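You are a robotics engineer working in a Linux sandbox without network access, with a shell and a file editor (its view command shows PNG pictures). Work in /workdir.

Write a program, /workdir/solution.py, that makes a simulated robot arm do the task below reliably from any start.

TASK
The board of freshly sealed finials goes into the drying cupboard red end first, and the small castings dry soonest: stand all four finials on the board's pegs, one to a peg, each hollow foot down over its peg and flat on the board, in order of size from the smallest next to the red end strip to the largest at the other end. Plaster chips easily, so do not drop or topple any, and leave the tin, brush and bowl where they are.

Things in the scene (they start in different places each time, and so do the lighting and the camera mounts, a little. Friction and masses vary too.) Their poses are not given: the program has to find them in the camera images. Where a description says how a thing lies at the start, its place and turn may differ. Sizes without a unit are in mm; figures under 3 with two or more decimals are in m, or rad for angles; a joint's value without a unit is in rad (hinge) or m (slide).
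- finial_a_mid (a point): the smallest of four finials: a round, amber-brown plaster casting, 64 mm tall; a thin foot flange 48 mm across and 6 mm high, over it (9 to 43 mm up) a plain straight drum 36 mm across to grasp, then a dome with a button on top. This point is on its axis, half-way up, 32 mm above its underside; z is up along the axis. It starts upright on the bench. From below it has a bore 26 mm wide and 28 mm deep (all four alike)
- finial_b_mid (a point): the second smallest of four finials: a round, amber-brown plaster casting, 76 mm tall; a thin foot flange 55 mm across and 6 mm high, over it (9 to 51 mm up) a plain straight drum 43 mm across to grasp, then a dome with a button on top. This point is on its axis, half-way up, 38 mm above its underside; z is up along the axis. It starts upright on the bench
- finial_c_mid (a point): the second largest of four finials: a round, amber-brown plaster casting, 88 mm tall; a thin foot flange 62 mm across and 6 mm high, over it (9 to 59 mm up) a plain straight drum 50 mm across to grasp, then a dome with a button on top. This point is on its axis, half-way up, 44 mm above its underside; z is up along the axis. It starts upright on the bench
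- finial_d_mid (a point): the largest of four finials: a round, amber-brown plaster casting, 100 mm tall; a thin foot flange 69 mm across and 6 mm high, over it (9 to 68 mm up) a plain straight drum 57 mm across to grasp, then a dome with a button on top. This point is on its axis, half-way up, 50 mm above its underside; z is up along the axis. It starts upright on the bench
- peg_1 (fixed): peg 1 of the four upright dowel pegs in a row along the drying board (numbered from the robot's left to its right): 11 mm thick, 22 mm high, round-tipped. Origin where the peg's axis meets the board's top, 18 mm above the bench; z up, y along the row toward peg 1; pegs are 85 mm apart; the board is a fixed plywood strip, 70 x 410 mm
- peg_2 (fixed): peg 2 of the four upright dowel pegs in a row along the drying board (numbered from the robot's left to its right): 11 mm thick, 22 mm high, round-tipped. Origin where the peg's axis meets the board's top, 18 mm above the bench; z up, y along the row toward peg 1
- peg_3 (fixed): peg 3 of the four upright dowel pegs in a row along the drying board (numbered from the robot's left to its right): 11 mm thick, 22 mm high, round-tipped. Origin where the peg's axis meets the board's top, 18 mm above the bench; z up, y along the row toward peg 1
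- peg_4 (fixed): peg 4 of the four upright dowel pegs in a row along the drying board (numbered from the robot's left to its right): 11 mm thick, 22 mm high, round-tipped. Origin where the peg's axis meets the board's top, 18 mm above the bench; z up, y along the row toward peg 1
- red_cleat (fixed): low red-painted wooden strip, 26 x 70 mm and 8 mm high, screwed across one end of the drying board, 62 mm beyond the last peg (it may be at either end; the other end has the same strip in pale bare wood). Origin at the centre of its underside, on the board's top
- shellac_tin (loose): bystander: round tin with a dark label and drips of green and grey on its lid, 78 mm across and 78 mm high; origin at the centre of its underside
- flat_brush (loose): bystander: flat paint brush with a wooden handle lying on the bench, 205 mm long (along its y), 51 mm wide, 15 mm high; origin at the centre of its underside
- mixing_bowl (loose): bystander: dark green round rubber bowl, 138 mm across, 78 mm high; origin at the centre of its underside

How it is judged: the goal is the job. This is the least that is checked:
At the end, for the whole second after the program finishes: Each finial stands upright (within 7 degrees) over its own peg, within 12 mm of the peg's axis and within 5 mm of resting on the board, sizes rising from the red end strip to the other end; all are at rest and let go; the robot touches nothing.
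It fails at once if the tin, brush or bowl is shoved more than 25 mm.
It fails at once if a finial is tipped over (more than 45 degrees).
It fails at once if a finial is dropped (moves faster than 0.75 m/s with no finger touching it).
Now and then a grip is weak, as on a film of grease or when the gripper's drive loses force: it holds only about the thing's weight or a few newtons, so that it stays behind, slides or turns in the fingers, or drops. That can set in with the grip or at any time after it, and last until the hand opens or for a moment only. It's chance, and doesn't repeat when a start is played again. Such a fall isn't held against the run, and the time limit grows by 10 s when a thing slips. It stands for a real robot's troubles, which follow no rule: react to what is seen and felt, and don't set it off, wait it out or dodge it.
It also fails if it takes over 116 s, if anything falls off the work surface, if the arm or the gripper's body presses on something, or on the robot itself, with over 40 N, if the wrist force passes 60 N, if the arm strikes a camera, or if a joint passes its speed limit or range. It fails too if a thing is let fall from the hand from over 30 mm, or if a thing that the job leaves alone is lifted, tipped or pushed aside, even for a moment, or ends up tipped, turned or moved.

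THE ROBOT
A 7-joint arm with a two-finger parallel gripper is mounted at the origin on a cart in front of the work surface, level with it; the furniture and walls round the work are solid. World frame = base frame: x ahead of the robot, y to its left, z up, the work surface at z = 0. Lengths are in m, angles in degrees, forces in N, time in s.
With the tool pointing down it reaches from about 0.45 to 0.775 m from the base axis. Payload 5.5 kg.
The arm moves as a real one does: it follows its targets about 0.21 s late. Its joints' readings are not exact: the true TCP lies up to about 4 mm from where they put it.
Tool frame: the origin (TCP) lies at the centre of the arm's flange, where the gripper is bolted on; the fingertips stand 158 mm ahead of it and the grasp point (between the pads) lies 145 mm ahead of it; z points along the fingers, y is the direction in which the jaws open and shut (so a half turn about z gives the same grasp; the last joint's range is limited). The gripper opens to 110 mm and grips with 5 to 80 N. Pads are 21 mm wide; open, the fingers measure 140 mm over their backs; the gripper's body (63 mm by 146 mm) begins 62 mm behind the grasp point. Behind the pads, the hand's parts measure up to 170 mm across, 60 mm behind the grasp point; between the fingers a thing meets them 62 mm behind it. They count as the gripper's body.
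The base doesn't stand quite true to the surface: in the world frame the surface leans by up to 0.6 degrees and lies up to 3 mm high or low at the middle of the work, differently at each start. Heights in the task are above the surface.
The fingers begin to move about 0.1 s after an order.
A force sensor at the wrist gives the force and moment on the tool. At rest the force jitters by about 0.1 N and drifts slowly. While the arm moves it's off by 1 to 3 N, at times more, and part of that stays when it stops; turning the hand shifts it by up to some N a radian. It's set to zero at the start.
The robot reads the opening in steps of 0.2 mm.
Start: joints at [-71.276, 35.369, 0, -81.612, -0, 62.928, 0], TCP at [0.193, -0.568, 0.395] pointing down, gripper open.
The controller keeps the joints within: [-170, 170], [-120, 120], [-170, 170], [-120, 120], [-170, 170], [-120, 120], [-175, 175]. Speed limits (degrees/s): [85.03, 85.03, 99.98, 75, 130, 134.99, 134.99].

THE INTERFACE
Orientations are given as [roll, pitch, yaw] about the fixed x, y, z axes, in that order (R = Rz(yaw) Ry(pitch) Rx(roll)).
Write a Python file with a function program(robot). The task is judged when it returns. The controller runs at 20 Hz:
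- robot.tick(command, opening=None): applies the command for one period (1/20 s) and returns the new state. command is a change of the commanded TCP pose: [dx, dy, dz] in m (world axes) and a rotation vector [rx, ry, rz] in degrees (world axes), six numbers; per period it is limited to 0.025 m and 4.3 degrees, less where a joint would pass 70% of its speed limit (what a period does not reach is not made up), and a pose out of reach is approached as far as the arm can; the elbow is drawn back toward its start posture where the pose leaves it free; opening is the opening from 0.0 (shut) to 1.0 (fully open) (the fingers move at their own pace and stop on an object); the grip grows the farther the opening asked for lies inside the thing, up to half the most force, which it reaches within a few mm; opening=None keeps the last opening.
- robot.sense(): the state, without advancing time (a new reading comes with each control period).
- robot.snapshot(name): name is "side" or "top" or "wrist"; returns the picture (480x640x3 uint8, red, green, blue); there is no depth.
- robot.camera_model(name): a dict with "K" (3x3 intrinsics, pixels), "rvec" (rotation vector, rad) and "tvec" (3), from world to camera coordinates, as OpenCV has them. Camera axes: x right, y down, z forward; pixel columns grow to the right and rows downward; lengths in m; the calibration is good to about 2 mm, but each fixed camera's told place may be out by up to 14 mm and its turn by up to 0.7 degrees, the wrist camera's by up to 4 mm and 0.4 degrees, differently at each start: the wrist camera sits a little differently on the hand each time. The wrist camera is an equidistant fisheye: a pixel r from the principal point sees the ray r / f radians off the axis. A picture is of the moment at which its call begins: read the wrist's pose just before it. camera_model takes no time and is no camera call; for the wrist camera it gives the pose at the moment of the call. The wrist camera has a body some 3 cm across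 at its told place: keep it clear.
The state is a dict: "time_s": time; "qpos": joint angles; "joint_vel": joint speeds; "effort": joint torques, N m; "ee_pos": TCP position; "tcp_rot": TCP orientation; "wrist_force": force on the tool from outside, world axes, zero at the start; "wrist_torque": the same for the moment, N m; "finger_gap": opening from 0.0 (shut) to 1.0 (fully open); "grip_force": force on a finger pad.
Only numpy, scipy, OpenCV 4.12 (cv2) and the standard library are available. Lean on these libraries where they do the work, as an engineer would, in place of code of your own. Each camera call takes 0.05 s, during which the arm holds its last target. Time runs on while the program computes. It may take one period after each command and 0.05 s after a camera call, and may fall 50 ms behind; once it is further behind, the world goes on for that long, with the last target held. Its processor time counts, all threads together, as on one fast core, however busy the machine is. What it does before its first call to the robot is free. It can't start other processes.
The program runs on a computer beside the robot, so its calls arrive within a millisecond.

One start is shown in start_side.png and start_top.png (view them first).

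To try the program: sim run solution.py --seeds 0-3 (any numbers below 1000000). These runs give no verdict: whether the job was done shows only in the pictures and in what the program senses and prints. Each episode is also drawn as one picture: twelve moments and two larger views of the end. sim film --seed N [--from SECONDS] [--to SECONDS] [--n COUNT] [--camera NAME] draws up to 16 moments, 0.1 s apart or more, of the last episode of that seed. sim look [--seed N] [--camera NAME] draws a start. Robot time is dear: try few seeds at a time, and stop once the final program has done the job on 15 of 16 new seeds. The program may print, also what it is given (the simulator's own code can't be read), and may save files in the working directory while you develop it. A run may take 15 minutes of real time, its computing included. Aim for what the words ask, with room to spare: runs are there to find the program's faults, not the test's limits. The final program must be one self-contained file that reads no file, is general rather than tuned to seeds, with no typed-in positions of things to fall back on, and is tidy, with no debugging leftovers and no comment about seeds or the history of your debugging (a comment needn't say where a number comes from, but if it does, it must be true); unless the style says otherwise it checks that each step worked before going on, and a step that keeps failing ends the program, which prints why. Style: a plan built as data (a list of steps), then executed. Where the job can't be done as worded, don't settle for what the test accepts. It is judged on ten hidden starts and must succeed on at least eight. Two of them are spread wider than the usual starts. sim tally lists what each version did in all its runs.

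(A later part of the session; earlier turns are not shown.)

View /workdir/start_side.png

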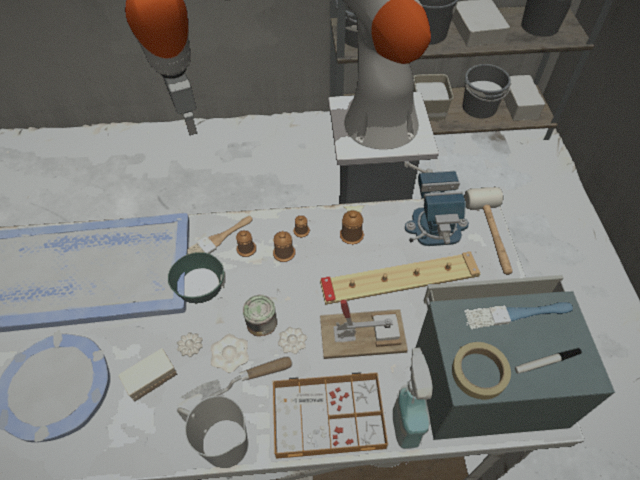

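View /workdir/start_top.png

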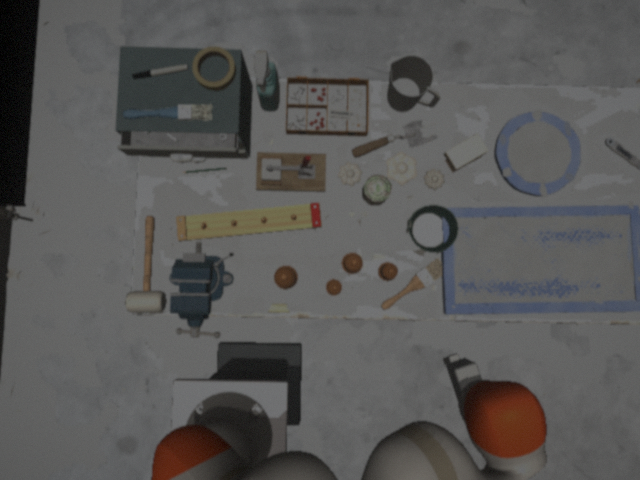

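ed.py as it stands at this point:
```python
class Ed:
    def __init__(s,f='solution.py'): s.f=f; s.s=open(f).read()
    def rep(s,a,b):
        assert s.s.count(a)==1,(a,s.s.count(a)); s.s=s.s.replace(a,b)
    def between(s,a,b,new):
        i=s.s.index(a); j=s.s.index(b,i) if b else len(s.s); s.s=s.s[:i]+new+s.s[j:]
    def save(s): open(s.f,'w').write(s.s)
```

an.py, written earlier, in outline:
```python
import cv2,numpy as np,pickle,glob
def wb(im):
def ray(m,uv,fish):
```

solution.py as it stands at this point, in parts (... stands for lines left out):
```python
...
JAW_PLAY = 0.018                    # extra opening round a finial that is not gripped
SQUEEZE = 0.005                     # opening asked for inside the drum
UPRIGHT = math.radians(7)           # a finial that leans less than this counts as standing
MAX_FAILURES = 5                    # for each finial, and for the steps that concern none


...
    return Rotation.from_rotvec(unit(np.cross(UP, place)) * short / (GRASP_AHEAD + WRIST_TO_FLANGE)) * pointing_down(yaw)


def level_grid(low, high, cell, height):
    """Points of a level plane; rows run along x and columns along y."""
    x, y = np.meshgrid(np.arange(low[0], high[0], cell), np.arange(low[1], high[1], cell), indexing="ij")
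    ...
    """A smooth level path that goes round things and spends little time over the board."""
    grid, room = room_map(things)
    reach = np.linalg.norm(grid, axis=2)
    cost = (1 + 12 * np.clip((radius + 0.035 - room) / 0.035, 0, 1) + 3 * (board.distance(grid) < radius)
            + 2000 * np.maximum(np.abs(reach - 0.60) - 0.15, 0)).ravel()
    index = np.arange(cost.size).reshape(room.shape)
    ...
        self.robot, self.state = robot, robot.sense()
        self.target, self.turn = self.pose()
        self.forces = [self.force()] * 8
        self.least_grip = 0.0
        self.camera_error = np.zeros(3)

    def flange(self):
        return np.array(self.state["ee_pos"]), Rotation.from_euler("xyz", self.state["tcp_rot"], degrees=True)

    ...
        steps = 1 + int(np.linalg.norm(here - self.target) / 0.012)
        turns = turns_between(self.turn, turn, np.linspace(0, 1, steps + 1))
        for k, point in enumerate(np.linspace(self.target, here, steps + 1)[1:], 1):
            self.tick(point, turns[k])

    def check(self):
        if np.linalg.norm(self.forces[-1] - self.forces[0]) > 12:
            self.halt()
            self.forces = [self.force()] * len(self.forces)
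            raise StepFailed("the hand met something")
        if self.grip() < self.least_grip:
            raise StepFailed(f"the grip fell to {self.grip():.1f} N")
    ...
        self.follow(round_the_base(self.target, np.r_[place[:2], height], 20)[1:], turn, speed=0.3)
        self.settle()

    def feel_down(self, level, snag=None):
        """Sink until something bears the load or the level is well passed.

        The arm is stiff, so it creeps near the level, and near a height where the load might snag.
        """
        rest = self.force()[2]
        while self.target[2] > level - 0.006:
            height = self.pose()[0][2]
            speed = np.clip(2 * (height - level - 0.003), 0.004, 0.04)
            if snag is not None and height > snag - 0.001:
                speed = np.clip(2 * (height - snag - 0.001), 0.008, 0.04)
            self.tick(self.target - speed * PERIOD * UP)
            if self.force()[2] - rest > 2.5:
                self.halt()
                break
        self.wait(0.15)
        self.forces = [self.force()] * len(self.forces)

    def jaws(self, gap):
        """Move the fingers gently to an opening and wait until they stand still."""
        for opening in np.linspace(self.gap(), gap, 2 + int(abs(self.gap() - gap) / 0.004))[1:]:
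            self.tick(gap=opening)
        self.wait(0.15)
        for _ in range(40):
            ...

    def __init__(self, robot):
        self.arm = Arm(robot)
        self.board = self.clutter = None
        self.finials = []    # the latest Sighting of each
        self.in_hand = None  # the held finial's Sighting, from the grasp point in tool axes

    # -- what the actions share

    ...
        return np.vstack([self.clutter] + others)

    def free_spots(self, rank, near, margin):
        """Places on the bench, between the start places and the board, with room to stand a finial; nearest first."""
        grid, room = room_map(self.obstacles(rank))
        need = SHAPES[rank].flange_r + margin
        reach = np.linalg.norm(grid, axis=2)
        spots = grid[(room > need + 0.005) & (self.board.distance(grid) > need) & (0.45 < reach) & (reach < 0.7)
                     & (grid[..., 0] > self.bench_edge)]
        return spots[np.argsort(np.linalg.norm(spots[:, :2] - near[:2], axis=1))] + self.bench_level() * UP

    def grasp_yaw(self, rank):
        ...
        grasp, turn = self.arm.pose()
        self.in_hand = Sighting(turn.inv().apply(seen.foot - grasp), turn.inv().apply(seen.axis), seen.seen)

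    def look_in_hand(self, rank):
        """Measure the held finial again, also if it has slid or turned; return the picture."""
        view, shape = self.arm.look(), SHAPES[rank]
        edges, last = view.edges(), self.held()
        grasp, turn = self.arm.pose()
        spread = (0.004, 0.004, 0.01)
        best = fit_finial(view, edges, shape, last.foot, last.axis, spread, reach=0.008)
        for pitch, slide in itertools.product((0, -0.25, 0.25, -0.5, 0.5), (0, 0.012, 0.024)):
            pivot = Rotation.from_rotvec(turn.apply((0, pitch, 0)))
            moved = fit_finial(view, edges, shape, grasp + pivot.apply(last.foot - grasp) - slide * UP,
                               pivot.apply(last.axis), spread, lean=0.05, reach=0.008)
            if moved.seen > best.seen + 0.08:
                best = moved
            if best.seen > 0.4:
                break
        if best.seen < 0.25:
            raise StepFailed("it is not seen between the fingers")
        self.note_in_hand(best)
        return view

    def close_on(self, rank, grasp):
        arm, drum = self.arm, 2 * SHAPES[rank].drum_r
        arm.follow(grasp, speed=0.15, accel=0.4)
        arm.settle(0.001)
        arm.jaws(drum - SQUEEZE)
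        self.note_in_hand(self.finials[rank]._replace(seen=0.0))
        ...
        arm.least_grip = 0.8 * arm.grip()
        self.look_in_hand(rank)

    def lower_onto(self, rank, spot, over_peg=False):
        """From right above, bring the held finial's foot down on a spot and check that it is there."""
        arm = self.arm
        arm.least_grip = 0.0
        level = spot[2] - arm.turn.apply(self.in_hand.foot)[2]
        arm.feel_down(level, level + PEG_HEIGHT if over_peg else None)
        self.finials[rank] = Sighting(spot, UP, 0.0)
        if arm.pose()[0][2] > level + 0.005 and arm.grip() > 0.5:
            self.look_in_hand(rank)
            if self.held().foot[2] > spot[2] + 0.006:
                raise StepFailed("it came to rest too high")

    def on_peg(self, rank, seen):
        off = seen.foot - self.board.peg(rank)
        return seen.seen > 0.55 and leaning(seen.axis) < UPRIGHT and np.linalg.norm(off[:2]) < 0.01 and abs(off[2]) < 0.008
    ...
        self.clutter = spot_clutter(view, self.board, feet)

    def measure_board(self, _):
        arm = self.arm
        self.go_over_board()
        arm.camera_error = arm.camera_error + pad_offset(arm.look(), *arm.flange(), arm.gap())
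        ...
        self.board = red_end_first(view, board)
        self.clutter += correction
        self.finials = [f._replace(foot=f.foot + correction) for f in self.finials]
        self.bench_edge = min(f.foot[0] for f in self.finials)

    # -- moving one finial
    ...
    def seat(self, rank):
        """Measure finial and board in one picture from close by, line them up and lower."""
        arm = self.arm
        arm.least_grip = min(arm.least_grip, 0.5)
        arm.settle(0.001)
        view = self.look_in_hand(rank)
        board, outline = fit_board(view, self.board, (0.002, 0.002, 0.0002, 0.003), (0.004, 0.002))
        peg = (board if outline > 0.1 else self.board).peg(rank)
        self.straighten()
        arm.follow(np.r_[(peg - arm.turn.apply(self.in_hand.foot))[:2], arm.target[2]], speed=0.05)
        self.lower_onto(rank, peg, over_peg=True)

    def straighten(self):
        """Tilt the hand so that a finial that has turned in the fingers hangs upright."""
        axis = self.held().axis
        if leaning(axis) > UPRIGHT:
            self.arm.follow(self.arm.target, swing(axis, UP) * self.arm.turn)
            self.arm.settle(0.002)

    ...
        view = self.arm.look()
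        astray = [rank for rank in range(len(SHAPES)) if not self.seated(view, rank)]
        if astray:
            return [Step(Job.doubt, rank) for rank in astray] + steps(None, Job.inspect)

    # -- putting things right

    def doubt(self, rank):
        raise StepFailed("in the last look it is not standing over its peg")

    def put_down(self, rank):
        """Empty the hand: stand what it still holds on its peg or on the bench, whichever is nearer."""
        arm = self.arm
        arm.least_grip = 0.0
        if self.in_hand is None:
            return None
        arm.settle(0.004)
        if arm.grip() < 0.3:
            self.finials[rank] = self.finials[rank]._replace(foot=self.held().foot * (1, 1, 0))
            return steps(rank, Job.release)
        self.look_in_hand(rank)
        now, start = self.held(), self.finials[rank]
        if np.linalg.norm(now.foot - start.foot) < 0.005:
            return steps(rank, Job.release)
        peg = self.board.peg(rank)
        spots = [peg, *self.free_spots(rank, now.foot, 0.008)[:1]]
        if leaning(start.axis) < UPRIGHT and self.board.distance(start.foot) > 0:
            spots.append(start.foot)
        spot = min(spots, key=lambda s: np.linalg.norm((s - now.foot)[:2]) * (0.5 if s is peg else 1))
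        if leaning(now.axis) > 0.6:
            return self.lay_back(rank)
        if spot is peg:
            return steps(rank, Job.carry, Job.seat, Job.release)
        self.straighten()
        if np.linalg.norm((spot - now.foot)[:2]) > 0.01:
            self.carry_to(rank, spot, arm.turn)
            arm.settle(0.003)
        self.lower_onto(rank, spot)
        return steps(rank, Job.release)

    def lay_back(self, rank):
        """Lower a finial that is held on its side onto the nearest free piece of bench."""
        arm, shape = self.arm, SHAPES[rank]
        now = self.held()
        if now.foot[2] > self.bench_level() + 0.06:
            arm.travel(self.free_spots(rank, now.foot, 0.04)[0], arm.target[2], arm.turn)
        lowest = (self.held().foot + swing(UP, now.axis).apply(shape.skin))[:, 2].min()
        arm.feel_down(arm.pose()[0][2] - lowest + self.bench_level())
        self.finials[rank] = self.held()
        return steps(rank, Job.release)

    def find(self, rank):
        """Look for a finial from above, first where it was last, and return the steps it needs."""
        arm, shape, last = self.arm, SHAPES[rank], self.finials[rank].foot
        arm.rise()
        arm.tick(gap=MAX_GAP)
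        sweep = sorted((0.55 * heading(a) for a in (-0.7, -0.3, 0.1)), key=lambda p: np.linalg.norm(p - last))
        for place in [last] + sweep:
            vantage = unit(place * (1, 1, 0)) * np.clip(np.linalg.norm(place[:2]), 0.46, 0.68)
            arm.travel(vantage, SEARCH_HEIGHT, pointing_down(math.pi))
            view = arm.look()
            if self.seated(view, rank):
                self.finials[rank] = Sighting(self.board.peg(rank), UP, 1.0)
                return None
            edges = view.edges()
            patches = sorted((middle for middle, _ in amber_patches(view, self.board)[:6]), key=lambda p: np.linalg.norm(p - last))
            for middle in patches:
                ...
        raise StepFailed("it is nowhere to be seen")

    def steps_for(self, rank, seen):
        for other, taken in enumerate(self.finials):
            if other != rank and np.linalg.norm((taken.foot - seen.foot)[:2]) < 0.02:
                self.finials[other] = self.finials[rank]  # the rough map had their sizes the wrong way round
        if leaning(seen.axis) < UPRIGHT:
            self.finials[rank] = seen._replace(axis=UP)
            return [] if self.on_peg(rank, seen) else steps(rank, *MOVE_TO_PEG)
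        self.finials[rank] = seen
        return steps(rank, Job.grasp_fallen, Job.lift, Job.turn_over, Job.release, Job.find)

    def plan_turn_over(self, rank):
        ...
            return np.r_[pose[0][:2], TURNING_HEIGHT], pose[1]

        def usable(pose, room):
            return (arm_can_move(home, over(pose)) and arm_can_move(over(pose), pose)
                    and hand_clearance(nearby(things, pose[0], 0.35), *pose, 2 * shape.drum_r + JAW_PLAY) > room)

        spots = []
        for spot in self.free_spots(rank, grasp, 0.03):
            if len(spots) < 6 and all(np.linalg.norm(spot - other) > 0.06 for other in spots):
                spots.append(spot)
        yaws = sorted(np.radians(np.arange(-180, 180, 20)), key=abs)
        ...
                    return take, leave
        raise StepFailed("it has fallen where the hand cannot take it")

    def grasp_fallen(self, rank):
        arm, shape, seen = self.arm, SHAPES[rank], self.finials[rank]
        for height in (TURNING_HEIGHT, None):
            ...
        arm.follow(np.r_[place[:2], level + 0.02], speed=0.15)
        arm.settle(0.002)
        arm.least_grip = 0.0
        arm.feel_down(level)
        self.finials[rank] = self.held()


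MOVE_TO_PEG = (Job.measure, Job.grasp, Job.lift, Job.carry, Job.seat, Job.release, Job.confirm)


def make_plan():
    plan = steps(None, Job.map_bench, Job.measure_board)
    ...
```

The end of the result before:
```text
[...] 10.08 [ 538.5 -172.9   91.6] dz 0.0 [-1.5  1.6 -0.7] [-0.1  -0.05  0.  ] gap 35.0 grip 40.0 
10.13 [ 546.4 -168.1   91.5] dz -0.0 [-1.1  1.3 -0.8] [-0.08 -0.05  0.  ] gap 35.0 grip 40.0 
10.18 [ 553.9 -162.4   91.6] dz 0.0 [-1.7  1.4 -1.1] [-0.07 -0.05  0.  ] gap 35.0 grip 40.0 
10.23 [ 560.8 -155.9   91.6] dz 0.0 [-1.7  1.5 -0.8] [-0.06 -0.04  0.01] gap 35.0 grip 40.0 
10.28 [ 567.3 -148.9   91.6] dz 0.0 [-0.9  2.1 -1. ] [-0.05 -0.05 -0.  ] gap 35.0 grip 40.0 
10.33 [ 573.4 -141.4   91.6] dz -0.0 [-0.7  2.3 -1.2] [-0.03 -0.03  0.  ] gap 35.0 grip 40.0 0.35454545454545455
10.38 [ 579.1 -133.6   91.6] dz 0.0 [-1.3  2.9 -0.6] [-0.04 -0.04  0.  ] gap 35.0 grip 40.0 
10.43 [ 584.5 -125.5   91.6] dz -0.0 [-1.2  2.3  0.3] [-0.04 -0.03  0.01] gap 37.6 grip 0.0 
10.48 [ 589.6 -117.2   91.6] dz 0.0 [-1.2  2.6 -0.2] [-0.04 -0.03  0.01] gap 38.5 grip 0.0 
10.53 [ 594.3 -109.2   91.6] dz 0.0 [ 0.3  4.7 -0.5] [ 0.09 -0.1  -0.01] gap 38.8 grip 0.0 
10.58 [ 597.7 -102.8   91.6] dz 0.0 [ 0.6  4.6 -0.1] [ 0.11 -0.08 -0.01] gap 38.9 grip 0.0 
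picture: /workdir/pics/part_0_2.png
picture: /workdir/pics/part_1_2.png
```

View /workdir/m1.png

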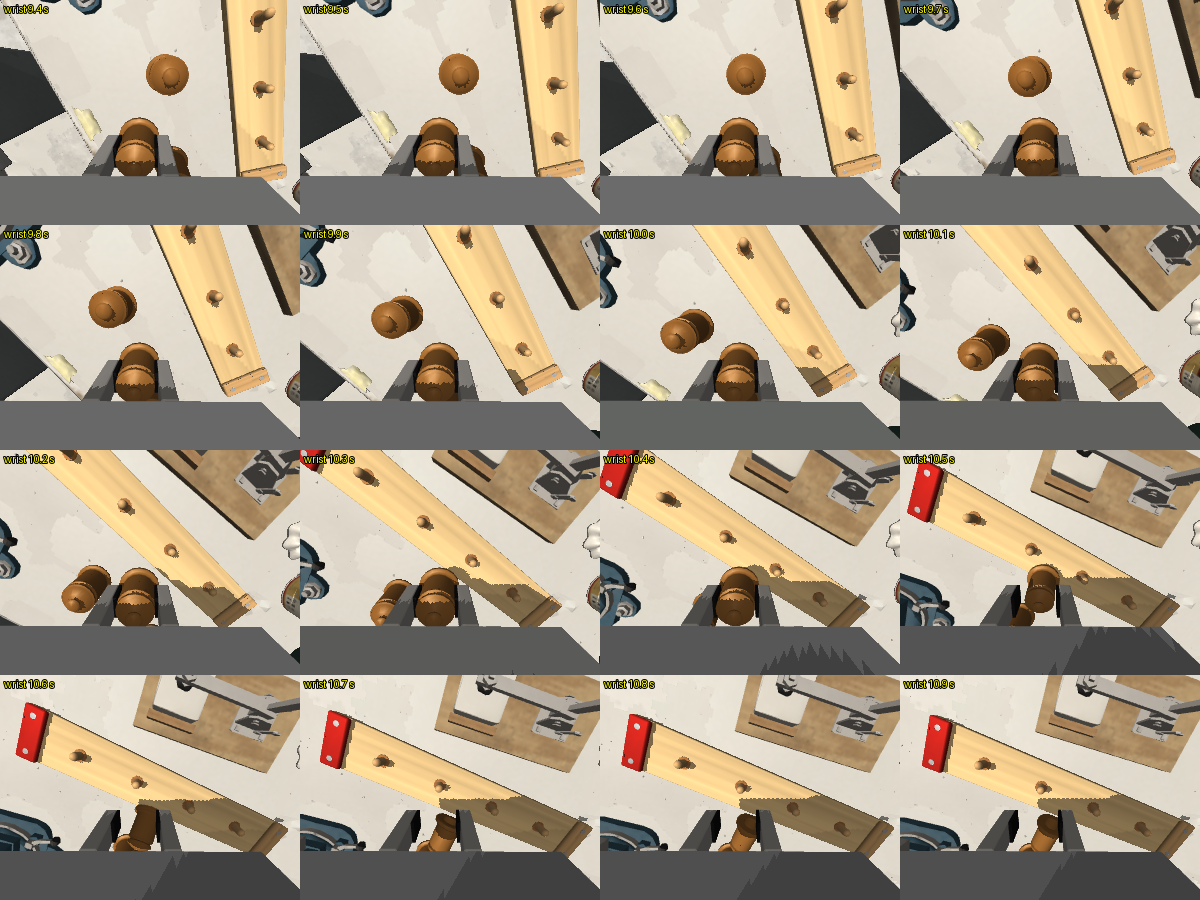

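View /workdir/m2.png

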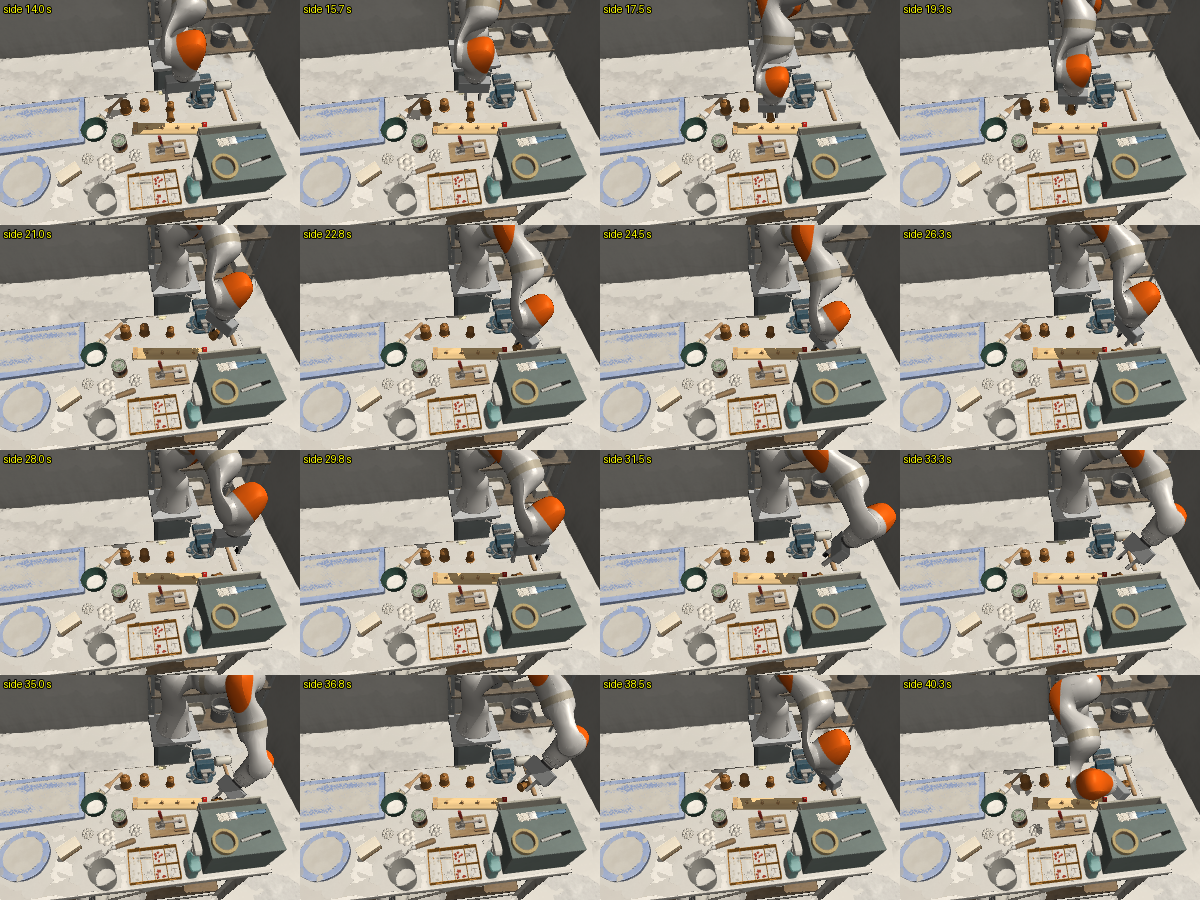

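```bash
cd /workdir; python3 - <<'E'
from ed import Ed
e=Ed()
e.between("    def look_in_hand","    def close_on",'''    def look_in_hand(self, rank):
        """Measure the held finial again and return the picture.

        The fingers hide much of its outline, so only a clear turn in them is believed.
        """
        view, shape = self.arm.look(), SHAPES[rank]
        edges, last = view.edges(), self.held()
        grasp, turn = self.arm.pose()
        best = last._replace(seen=0.0)
        for pitch, slide in itertools.product((0, -0.25, 0.25, -0.5, 0.5), (0, 0.012, 0.024, 0.036)):
            pivot = Rotation.from_rotvec(turn.apply((0, pitch, 0)))
            fit = fit_finial(view, edges, shape, grasp + pivot.apply(last.foot - grasp) - slide * UP,
                             pivot.apply(last.axis), (0.004, 0.004, 0.01), 0.05 if pitch else 0.0, 0.008)
            if pitch and (swing(last.axis, fit.axis).magnitude() < TURNED or fit.seen < best.seen + 0.15):
                continue
            best = max(best, fit, key=lambda f: f.seen)
            if best.seen > 0.38:
                break
        if best.seen < 0.25:
            raise StepFailed("it is not seen between the fingers")
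        self.note_in_hand(best)
        return view

''')
e.rep("MAX_FAILURES = 5 ","TURNED = math.radians(12)           # the least turn in the fingers that the wrist camera can vouch for\nMAX_FAILURES = 5 ")
e.rep("        if leaning(axis) > UPRIGHT:\n            self.arm","        if leaning(axis) > TURNED:\n            self.arm")
e.between("    def feel_down","    def jaws",'''    def feel_down(self, level, snag=None):
        """Sink until something bears the load or the level is well passed.

        The arm is stiff, so it creeps near the level, and near a height where the load might snag.
        """
        rest, self.least_grip = self.force()[2], 0.7 * self.grip()
        while self.target[2] > level - 0.006:
            height = self.pose()[0][2]
            speed = np.clip(2 * (height - level - 0.003), 0.004, 0.03)
            if snag is not None and height > snag - 0.001:
                speed = np.clip(2 * (height - snag - 0.001), 0.008, 0.03)
            self.tick(self.target - speed * PERIOD * UP)
            if self.force()[2] - rest > 2.5:
                break
            if self.grip() < self.least_grip:
                self.halt()
                raise StepFailed(f"the grip fell to {self.grip():.1f} N")
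        self.halt()
        self.least_grip = 0.0
        self.wait(0.15)

''')
e.rep('''            self.tick(point, turns[k])

    def check''','''            self.tick(point, turns[k])

    def tare(self):
        self.forces = [self.force()] * len(self.forces)

    def check''')
e.rep('''            self.halt()
            self.forces = [self.force()] * len(self.forces)
''','''            self.halt()
            self.tare()
''')
e.rep('''                break
        self.forces = [self.force()] * len(self.forces)''','''                break
        self.tare()''')
e.rep("        self.least_grip = 0.0\n        self.wait(0.15)\n","        self.least_grip = 0.0\n        self.wait(0.15)\n        self.tare()\n")
e.rep("        arm = self.arm\n        arm.least_grip = 0.0\n        level =","        arm = self.arm\n        level =")
e.rep("        arm.least_grip = min(arm.least_grip, 0.5)\n","")
e.rep("        arm.least_grip = 0.0\n        arm.feel_down(level)","        arm.feel_down(level)")
e.rep("and arm.grip() > 0.5:","and arm.grip() > NO_GRIP:")
e.rep("MAX_FAILURES = 5 ","NO_GRIP = 0.3                       # a pad force below this means that the fingers are empty\nMAX_FAILURES = 5 ")
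e.rep("        self.board = self.clutter = None\n","        self.board = self.clutter = None\n        self.front = None    # the bench is known to reach this near to the robot: a finial stood there\n        self.leave = None    # the hand pose in which a fallen finial is to be set down\n")
e.rep("self.bench_edge = min","self.front = min")
e.between('''        """Places on the bench, between''',"        return spots[",'''        """Places on the near side of the board with room to stand a finial, the nearest first."""
        grid, room = room_map(self.obstacles(rank))
        need = SHAPES[rank].flange_r + margin
        reach, ahead = np.linalg.norm(grid, axis=2), grid[..., 0]
        spots = grid[(room > need + 0.005) & (self.board.distance(grid) > need) & (0.44 < reach) & (reach < 0.74)
                     & (self.front < ahead) & (ahead < self.board.centre[0])]
''')
e.between("    def put_down","    def find",'''    def put_down(self, rank):
        """Empty the hand: stand what it still holds on its peg or on the bench, whichever is nearer."""
        arm, start, peg = self.arm, self.finials[rank], self.board.peg(rank)
        arm.least_grip = 0.0
        if self.in_hand is None:
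            return []
        arm.settle(0.004)
        if arm.grip() < NO_GRIP:
            self.finials[rank] = start._replace(foot=self.held().foot * (1, 1, 0))
            return steps(rank, Job.release)
        if np.linalg.norm(self.held().foot - start.foot) > 0.004:
            self.look_in_hand(rank)
        now = self.held()
        if np.linalg.norm(now.foot - start.foot) <= 0.004:
            return steps(rank, Job.release)
        arm.least_grip = NO_GRIP
        if leaning(now.axis) > 0.6:
            return steps(rank, Job.lay_down, Job.release)
        spots = [peg, *self.free_spots(rank, now.foot, 0.008)[:1]]
        if leaning(start.axis) < UPRIGHT and self.board.distance(start.foot) > 0:
            spots.append(start.foot)
        spot = min(spots, key=lambda s: np.linalg.norm((s - now.foot)[:2]) * (0.5 if s is peg else 1))
        above = np.linalg.norm((spot - now.foot)[:2]) < 0.01
        if spot is peg:
            return steps(rank, *([] if above else [Job.carry]), Job.seat, Job.release)
        self.straighten()
        if not above:
            self.carry_to(rank, spot, arm.turn)
        self.lower_to_bench(rank)
        return steps(rank, Job.release)

    def lay_down(self, rank):
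        """Lower a finial that is held on its side, onto a free piece of bench unless it is just off it."""
        arm, now = self.arm, self.held()
        if now.foot[2] > self.bench_level() + 0.06:
            for spot in self.free_spots(rank, now.foot, 0.03)[:1]:
                arm.travel(spot, TURNING_HEIGHT, arm.turn)
        self.lower_to_bench(rank)

    def lower_to_bench(self, rank):
        """Bring the held finial straight down until its lowest point rests on the bench."""
        arm = self.arm
        arm.settle(0.003)
        self.look_in_hand(rank)
        now = self.held()
        drop = (now.foot + swing(UP, now.axis).apply(SHAPES[rank].skin))[:, 2].min() - self.bench_level()
        level = arm.pose()[0][2] - drop
        if drop > 0.035:
            arm.follow(np.r_[arm.target[:2], level + 0.025], speed=0.15)
        arm.feel_down(level)
        if arm.pose()[0][2] > level + 0.022:
            raise StepFailed("it came to rest well above the bench")
        self.finials[rank] = self.held()

''')
e.between("    def lower_onto","    def on_peg","")
e.rep('''        self.lower_onto(rank, peg, over_peg=True)
''','''        level = peg[2] - arm.turn.apply(self.in_hand.foot)[2]
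        arm.feel_down(level, snag=level + PEG_HEIGHT)
        if arm.pose()[0][2] > level + 0.005:
            self.look_in_hand(rank)
            if self.held().foot[2] > peg[2] + 0.005:
                arm.follow(arm.target + 0.005 * UP, speed=0.03)
                raise StepFailed("it came to rest above the board")
        self.finials[rank] = Sighting(peg, UP, 0.0)
''')
e.rep("                return None\n","                return []\n")
e.rep('''            return [Step(Job.doubt, rank) for rank in astray] + steps(None, Job.inspect)''','''            return [Step(Job.doubt, rank) for rank in astray] + steps(None, Job.inspect)
        return []''')
e.rep('''            return (arm_can_move(home, over(pose)) and''','''            wrist = pose[0] - pose[1].apply((GRASP_AHEAD + WRIST_TO_FLANGE) * UP)
            return (wrist[0] < max(self.board.centre[0], pose[0][0]) + 0.02  # tall furniture stands beyond the board
                    and arm_can_move(home, over(pose)) and''')
e.rep("for spot in self.free_spots(rank, grasp, 0.03):\n            if len(spots) < 6","for spot in self.free_spots(rank, grasp, 0.02):\n            if len(spots) < 10")
e.between("    def grasp_fallen","MOVE_TO_PEG =",'''    def measure_fallen(self, rank):
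        arm, seen = self.arm, self.finials[rank]
        arm.travel(vantage(seen.foot + seen.axis * SHAPES[rank].height / 2), TURNING_HEIGHT, pointing_down(math.pi))
        view = arm.look()
        now = fit_finial(view, view.edges(), SHAPES[rank], seen.foot, seen.axis, (0.02, 0.02, 0.005), lean=0.1)
        if now.seen < 0.7 or np.linalg.norm((now.foot - seen.foot)[:2]) > 0.008:
            raise StepFailed("it has rolled on")
        self.finials[rank] = now

    def grasp_fallen(self, rank):
        (grasp, turn), self.leave = self.plan_turn_over(rank)
        self.arm.tick(gap=2 * SHAPES[rank].drum_r + JAW_PLAY)
        self.arm.travel(grasp, TURNING_HEIGHT, turn)
        self.close_on(rank, grasp)

    def turn_over(self, rank):
        place, turn = self.leave
        self.arm.rise(TURNING_HEIGHT)
        self.arm.travel(place, TURNING_HEIGHT, turn)
        self.lower_to_bench(rank)


''')
e.rep("steps(rank, Job.grasp_fallen, Job.lift, Job.turn_over, Job.release, Job.find)","steps(rank, *TURN_OVER)")
e.rep("Job.release, Job.confirm)\n","Job.release, Job.confirm)\nTURN_OVER = (Job.measure_fallen, Job.grasp_fallen, Job.lift, Job.turn_over, Job.release, Job.find)\n")
e.rep('''            vantage = unit(place * (1, 1, 0)) * np.clip(np.linalg.norm(place[:2]), 0.46, 0.68)
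            arm.travel(vantage, SEARCH''','''            arm.travel(vantage(place), SEARCH''')
e.rep("def level_grid",'''def vantage(place):
    """The nearest point to a place that the hand can comfortably look down from."""
    return unit(place * (1, 1, 0)) * np.clip(np.linalg.norm(place[:2]), 0.45, 0.68)


def level_grid''')
e.rep("+ 3 * (board.distance","+ 4 * (board.distance")
e.rep('''        for other, taken in enumerate(self.finials):
            if other != rank and''','''        """Take note of a finial that was found, and return the steps that it needs."""
        for other, taken in enumerate(self.finials):
            if other != rank and''')
e.save()
E
mkdir -p looks; for s in $(seq 100 139); do p=$(sim look --seed $s --camera top | awk '{print $2}'); mv $p looks/$s.png; done
cat > an7.py <<'E'
from solution import *
import solution,pickle,glob,time,sys
from an import D
class R:
    def __init__(s,im): s.im=im
    def sense(s): return D[0][0][3]
    def camera_model(s,n): return D[1][0][1]
    def snapshot(s,n): return s.im
T=[];J=[]
for f in sorted(glob.glob('looks/*.png')):
    im=cv2.imread(f)[...,::-1].copy();j=Job(R(im));j.map_bench(None);J.append(j);j.front=min(x.foot[0] for x in j.finials)
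    v=j.arm.look('top');P=amber_patches(v,j.board)
    o=np.clip(im[...,::-1]*1.5,0,255).astype(np.uint8).copy();cl=[]
    for p in j.clutter[::2]:
        if p[2]<0.025: cv2.circle(o,tuple(v.project(p*[1,1,0]+[0,0,.04 if p[2]>.015 else .01]).astype(int).tolist()),0,(0,255,255) if p[2]>.015 else (255,0,255))
    F=list(j.finials)
    for k,x in enumerate(F):
        y=j.grasp_yaw(k);g=x.foot+SHAPES[k].grip_height*UP
        cl.append(round(1000*hand_clearance(nearby(j.obstacles(k),g,.13),g,pointing_down(y),2*SHAPES[k].drum_r+JAW_PLAY)))
        path=plan_route(g,j.board.peg(k),j.obstacles(k),j.board,SHAPES[k].flange_r)
        cv2.polylines(o,[v.project(path+.03*UP).astype(np.int32)],False,[(0,0,255),(0,200,0),(255,0,0),(255,255,255)][k])
        j.finials[k]=Sighting(j.board.peg(k),UP,0)
    j.finials=F
    print(f,j.board.centre[:2].round(2),round(math.degrees(j.board.angle)),sorted(a for _,a in P[:4]),len(P),cl,[round(np.linalg.norm(x.foot),2) for x in F])
    T.append(o[140:340,130:530])
for n in (0,1): cv2.imwrite(f'm{n}.png',np.vstack([np.hstack(T[i:i+4]) for i in range(20*n,20*n+20,4)]))
rng=np.random.default_rng(0);res=Counter();t=time.time()
for j in J:
  for _ in range(3):
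    k=rng.integers(4);F=list(j.finials);sh=SHAPES[k]
    j.finials=[Sighting(j.board.peg(i),UP,0) if i<k else F[i] for i in range(4)]
    c=j.free_spots(k,j.board.peg(k)-[.08,0,0]+rng.normal(0,.03,3),0.012)[0];ax=unit(heading(rng.uniform(0,6.28))-.12*UP)
    j.finials[k]=Sighting(c-ax*sh.height/2*[1,1,0]+sh.flange_r*UP,ax,1)
    try:
        take,leave=j.plan_turn_over(k);res['stand' if (leave[1]*take[1].inv()).apply(ax)[2]>.9 else 'relay']+=1
    except StepFailed: res['none']+=1
    j.finials=F
print(res,(time.time()-t)/120)
E
python3 an7.py
```

View /workdir/m0.png

View /workdir/m1.png

```text
looks/100.png [ 0.57 -0.05] 260 [121, 164, 201, 287] 11 [29, 37, 25, 62] [np.float64(0.48), np.float64(0.55), np.float64(0.68), np.float64(0.44)]
looks/101.png [ 0.58 -0.01] 268 [116, 165, 239, 293] 13 [27, 27, 28, 70] [np.float64(0.5), np.float64(0.46), np.float64(0.48), np.float64(0.58)]
looks/102.png [ 0.62 -0.13] 88 [123, 158, 227, 309] 10 [35, 33, 26, 34] [np.float64(0.6), np.float64(0.5), np.float64(0.45), np.float64(0.54)]
looks/103.png [ 0.58 -0.12] 92 [120, 172, 238, 314] 10 [27, 24, 74, 27] [np.float64(0.61), np.float64(0.5), np.float64(0.54), np.float64(0.47)]
looks/104.png [ 0.62 -0.07] 84 [125, 186, 244, 311] 11 [26, 26, 30, 36] [np.float64(0.69), np.float64(0.51), np.float64(0.51), np.float64(0.45)]
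looks/105.png [ 0.62 -0.02] 268 [125, 187, 242, 324] 13 [1000, 24, 45, 40] [np.float64(0.54), np.float64(0.73), np.float64(0.54), np.float64(0.65)]
looks/106.png [ 0.58 -0.06] 268 [129, 168, 225, 333] 10 [25, 30, 63, 51] [np.float64(0.48), np.float64(0.53), np.float64(0.44), np.float64(0.57)]
looks/107.png [ 0.59 -0.12] 92 [129, 194, 228, 298] 11 [36, 4, 52, 1000] [np.float64(0.59), np.float64(0.71), np.float64(0.57), np.float64(0.46)]
looks/108.png [ 0.62 -0.14] 264 [120, 172, 241, 302] 11 [45, 25, 25, 79] [np.float64(0.61), np.float64(0.44), np.float64(0.53), np.float64(0.52)]
looks/109.png [ 0.58 -0.05] 264 [131, 186, 272, 315] 10 [43, 104, 27, 1000] [np.float64(0.54), np.float64(0.48), np.float64(0.67), np.float64(0.5)]
looks/110.png [0.58 0.  ] 268 [121, 182, 232, 313] 12 [39, 47, 38, 58] [np.float64(0.51), np.float64(0.55), np.float64(0.44), np.float64(0.62)]
looks/111.png [ 0.56 -0.02] 92 [136, 186, 237, 353] 12 [44, 68, 27, 25] [np.float64(0.56), np.float64(0.5), np.float64(0.43), np.float64(0.69)]
looks/112.png [ 0.6 -0.1] 80 [118, 177, 258, 314] 10 [54, 47, 35, 26] [np.float64(0.57), np.float64(0.44), np.float64(0.64), np.float64(0.48)]
looks/113.png [ 0.64 -0.13] 88 [123, 169, 235, 271] 10 [45, 43, 55, 23] [np.float64(0.56), np.float64(0.46), np.float64(0.56), np.float64(0.68)]
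looks/114.png [ 0.54 -0.24] 92 [130, 209, 261, 310] 12 [37, 24, 46, 54] [np.float64(0.55), np.float64(0.58), np.float64(0.66), np.float64(0.47)]
looks/115.png [ 0.6  -0.07] 272 [128, 179, 240, 340] 10 [25, 25, 1000, 28] [np.float64(0.5), np.float64(0.65), np.float64(0.52), np.float64(0.67)]
looks/116.png [ 0.6  -0.11] 276 [140, 177, 249, 294] 11 [22, 27, 48, 83] [np.float64(0.47), np.float64(0.56), np.float64(0.44), np.float64(0.62)]
looks/117.png [ 0.62 -0.04] 264 [114, 162, 246, 290] 13 [27, 80, 26, 59] [np.float64(0.59), np.float64(0.53), np.float64(0.69), np.float64(0.53)]
looks/118.png [ 0.62 -0.11] 264 [114, 166, 246, 307] 12 [26, 42, 37, 29] [np.float64(0.54), np.float64(0.56), np.float64(0.65), np.float64(0.45)]
looks/119.png [ 0.61 -0.13] 264 [127, 177, 237, 324] 12 [35, 51, 27, 25] [np.float64(0.43), np.float64(0.5), np.float64(0.49), np.float64(0.63)]
looks/120.png [ 0.61 -0.17] 92 [127, 181, 247, 295] 12 [29, 39, 32, 60] [np.float64(0.58), np.float64(0.53), np.float64(0.45), np.float64(0.51)]
looks/121.png [ 0.62 -0.01] 268 [117, 166, 226, 283] 9 [28, 26, 68, 25] [np.float64(0.54), np.float64(0.52), np.float64(0.62), np.float64(0.42)]
looks/122.png [ 0.62 -0.07] 264 [123, 163, 240, 292] 10 [28, 40, 60, 58] [np.float64(0.46), np.float64(0.57), np.float64(0.47), np.float64(0.61)]
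looks/123.png [ 0.58 -0.23] 80 [130, 173, 233, 320] 10 [25, 25, 62, 1000] [np.float64(0.61), np.float64(0.51), np.float64(0.47), np.float64(0.5)]
looks/124.png [ 0.58 -0.05] 92 [118, 176, 249, 285] 10 [25, 26, 52, 63] [np.float64(0.69), np.float64(0.44), np.float64(0.63), np.float64(0.52)]
looks/125.png [ 0.6  -0.07] 80 [133, 173, 236, 275] 12 [48, 29, 1000, 57] [np.float64(0.71), np.float64(0.6), np.float64(0.54), np.float64(0.5)]
looks/126.png [ 0.6  -0.01] 276 [121, 174, 246, 310] 12 [27, 31, 27, 1000] [np.float64(0.47), np.float64(0.51), np.float64(0.57), np.float64(0.55)]
looks/127.png [ 0.59 -0.03] 276 [130, 176, 226, 289] 8 [26, 8, 1000, 63] [np.float64(0.56), np.float64(0.68), np.float64(0.56), np.float64(0.49)]
looks/128.png [ 0.62 -0.12] 268 [116, 176, 239, 331] 11 [27, 27, 61, 25] [np.float64(0.54), np.float64(0.51), np.float64(0.47), np.float64(0.66)]
looks/129.png [ 0.6  -0.12] 92 [123, 174, 244, 339] 10 [60, 28, 65, 29] [np.float64(0.58), np.float64(0.45), np.float64(0.45), np.float64(0.63)]
looks/130.png [ 0.63 -0.09] 268 [125, 189, 241, 309] 11 [25, 19, 1000, 56] [np.float64(0.62), np.float64(0.65), np.float64(0.54), np.float64(0.53)]
looks/131.png [ 0.62 -0.09] 260 [125, 173, 233, 294] 13 [25, 57, 28, 28] [np.float64(0.67), np.float64(0.59), np.float64(0.48), np.float64(0.46)]
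looks/132.png [ 0.63 -0.18] 272 [107, 166, 231, 290] 12 [1000, 27, 52, 39] [np.float64(0.55), np.float64(0.52), np.float64(0.66), np.float64(0.55)]
looks/133.png [ 0.58 -0.13] 272 [130, 175, 236, 290] 11 [28, 25, 28, 65] [np.float64(0.47), np.float64(0.67), np.float64(0.45), np.float64(0.55)]
looks/134.png [ 0.58 -0.11] 272 [120, 230, 259, 408] 10 [48, 48, 50, 30] [np.float64(0.48), np.float64(0.49), np.float64(0.64), np.float64(0.72)]
looks/135.png [ 0.62 -0.07] 96 [121, 180, 222, 266] 9 [42, 51, 60, 54] [np.float64(0.56), np.float64(0.63), np.float64(0.46), np.float64(0.48)]
looks/136.png [ 0.62 -0.12] 264 [123, 173, 227, 275] 13 [33, 26, 28, 55] [np.float64(0.54), np.float64(0.66), np.float64(0.46), np.float64(0.55)]
looks/137.png [ 0.62 -0.08] 272 [128, 173, 262, 319] 11 [27, 32, 30, 56] [np.float64(0.54), np.float64(0.58), np.float64(0.64), np.float64(0.48)]
looks/138.png [0.59 0.01] 96 [120, 168, 236, 292] 10 [55, 27, 64, 40] [np.float64(0.53), np.float64(0.51), np.float64(0.59), np.float64(0.44)]
looks/139.png [ 0.61 -0.02] 260 [123, 168, 220, 290] 10 [25, 28, 47, 1000] [np.float64(0.65), np.float64(0.47), np.float64(0.46), np.float64(0.51)]
Counter({'relay': 48, 'none': 40, 'stand': 32}) 0.12627544204394023
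```

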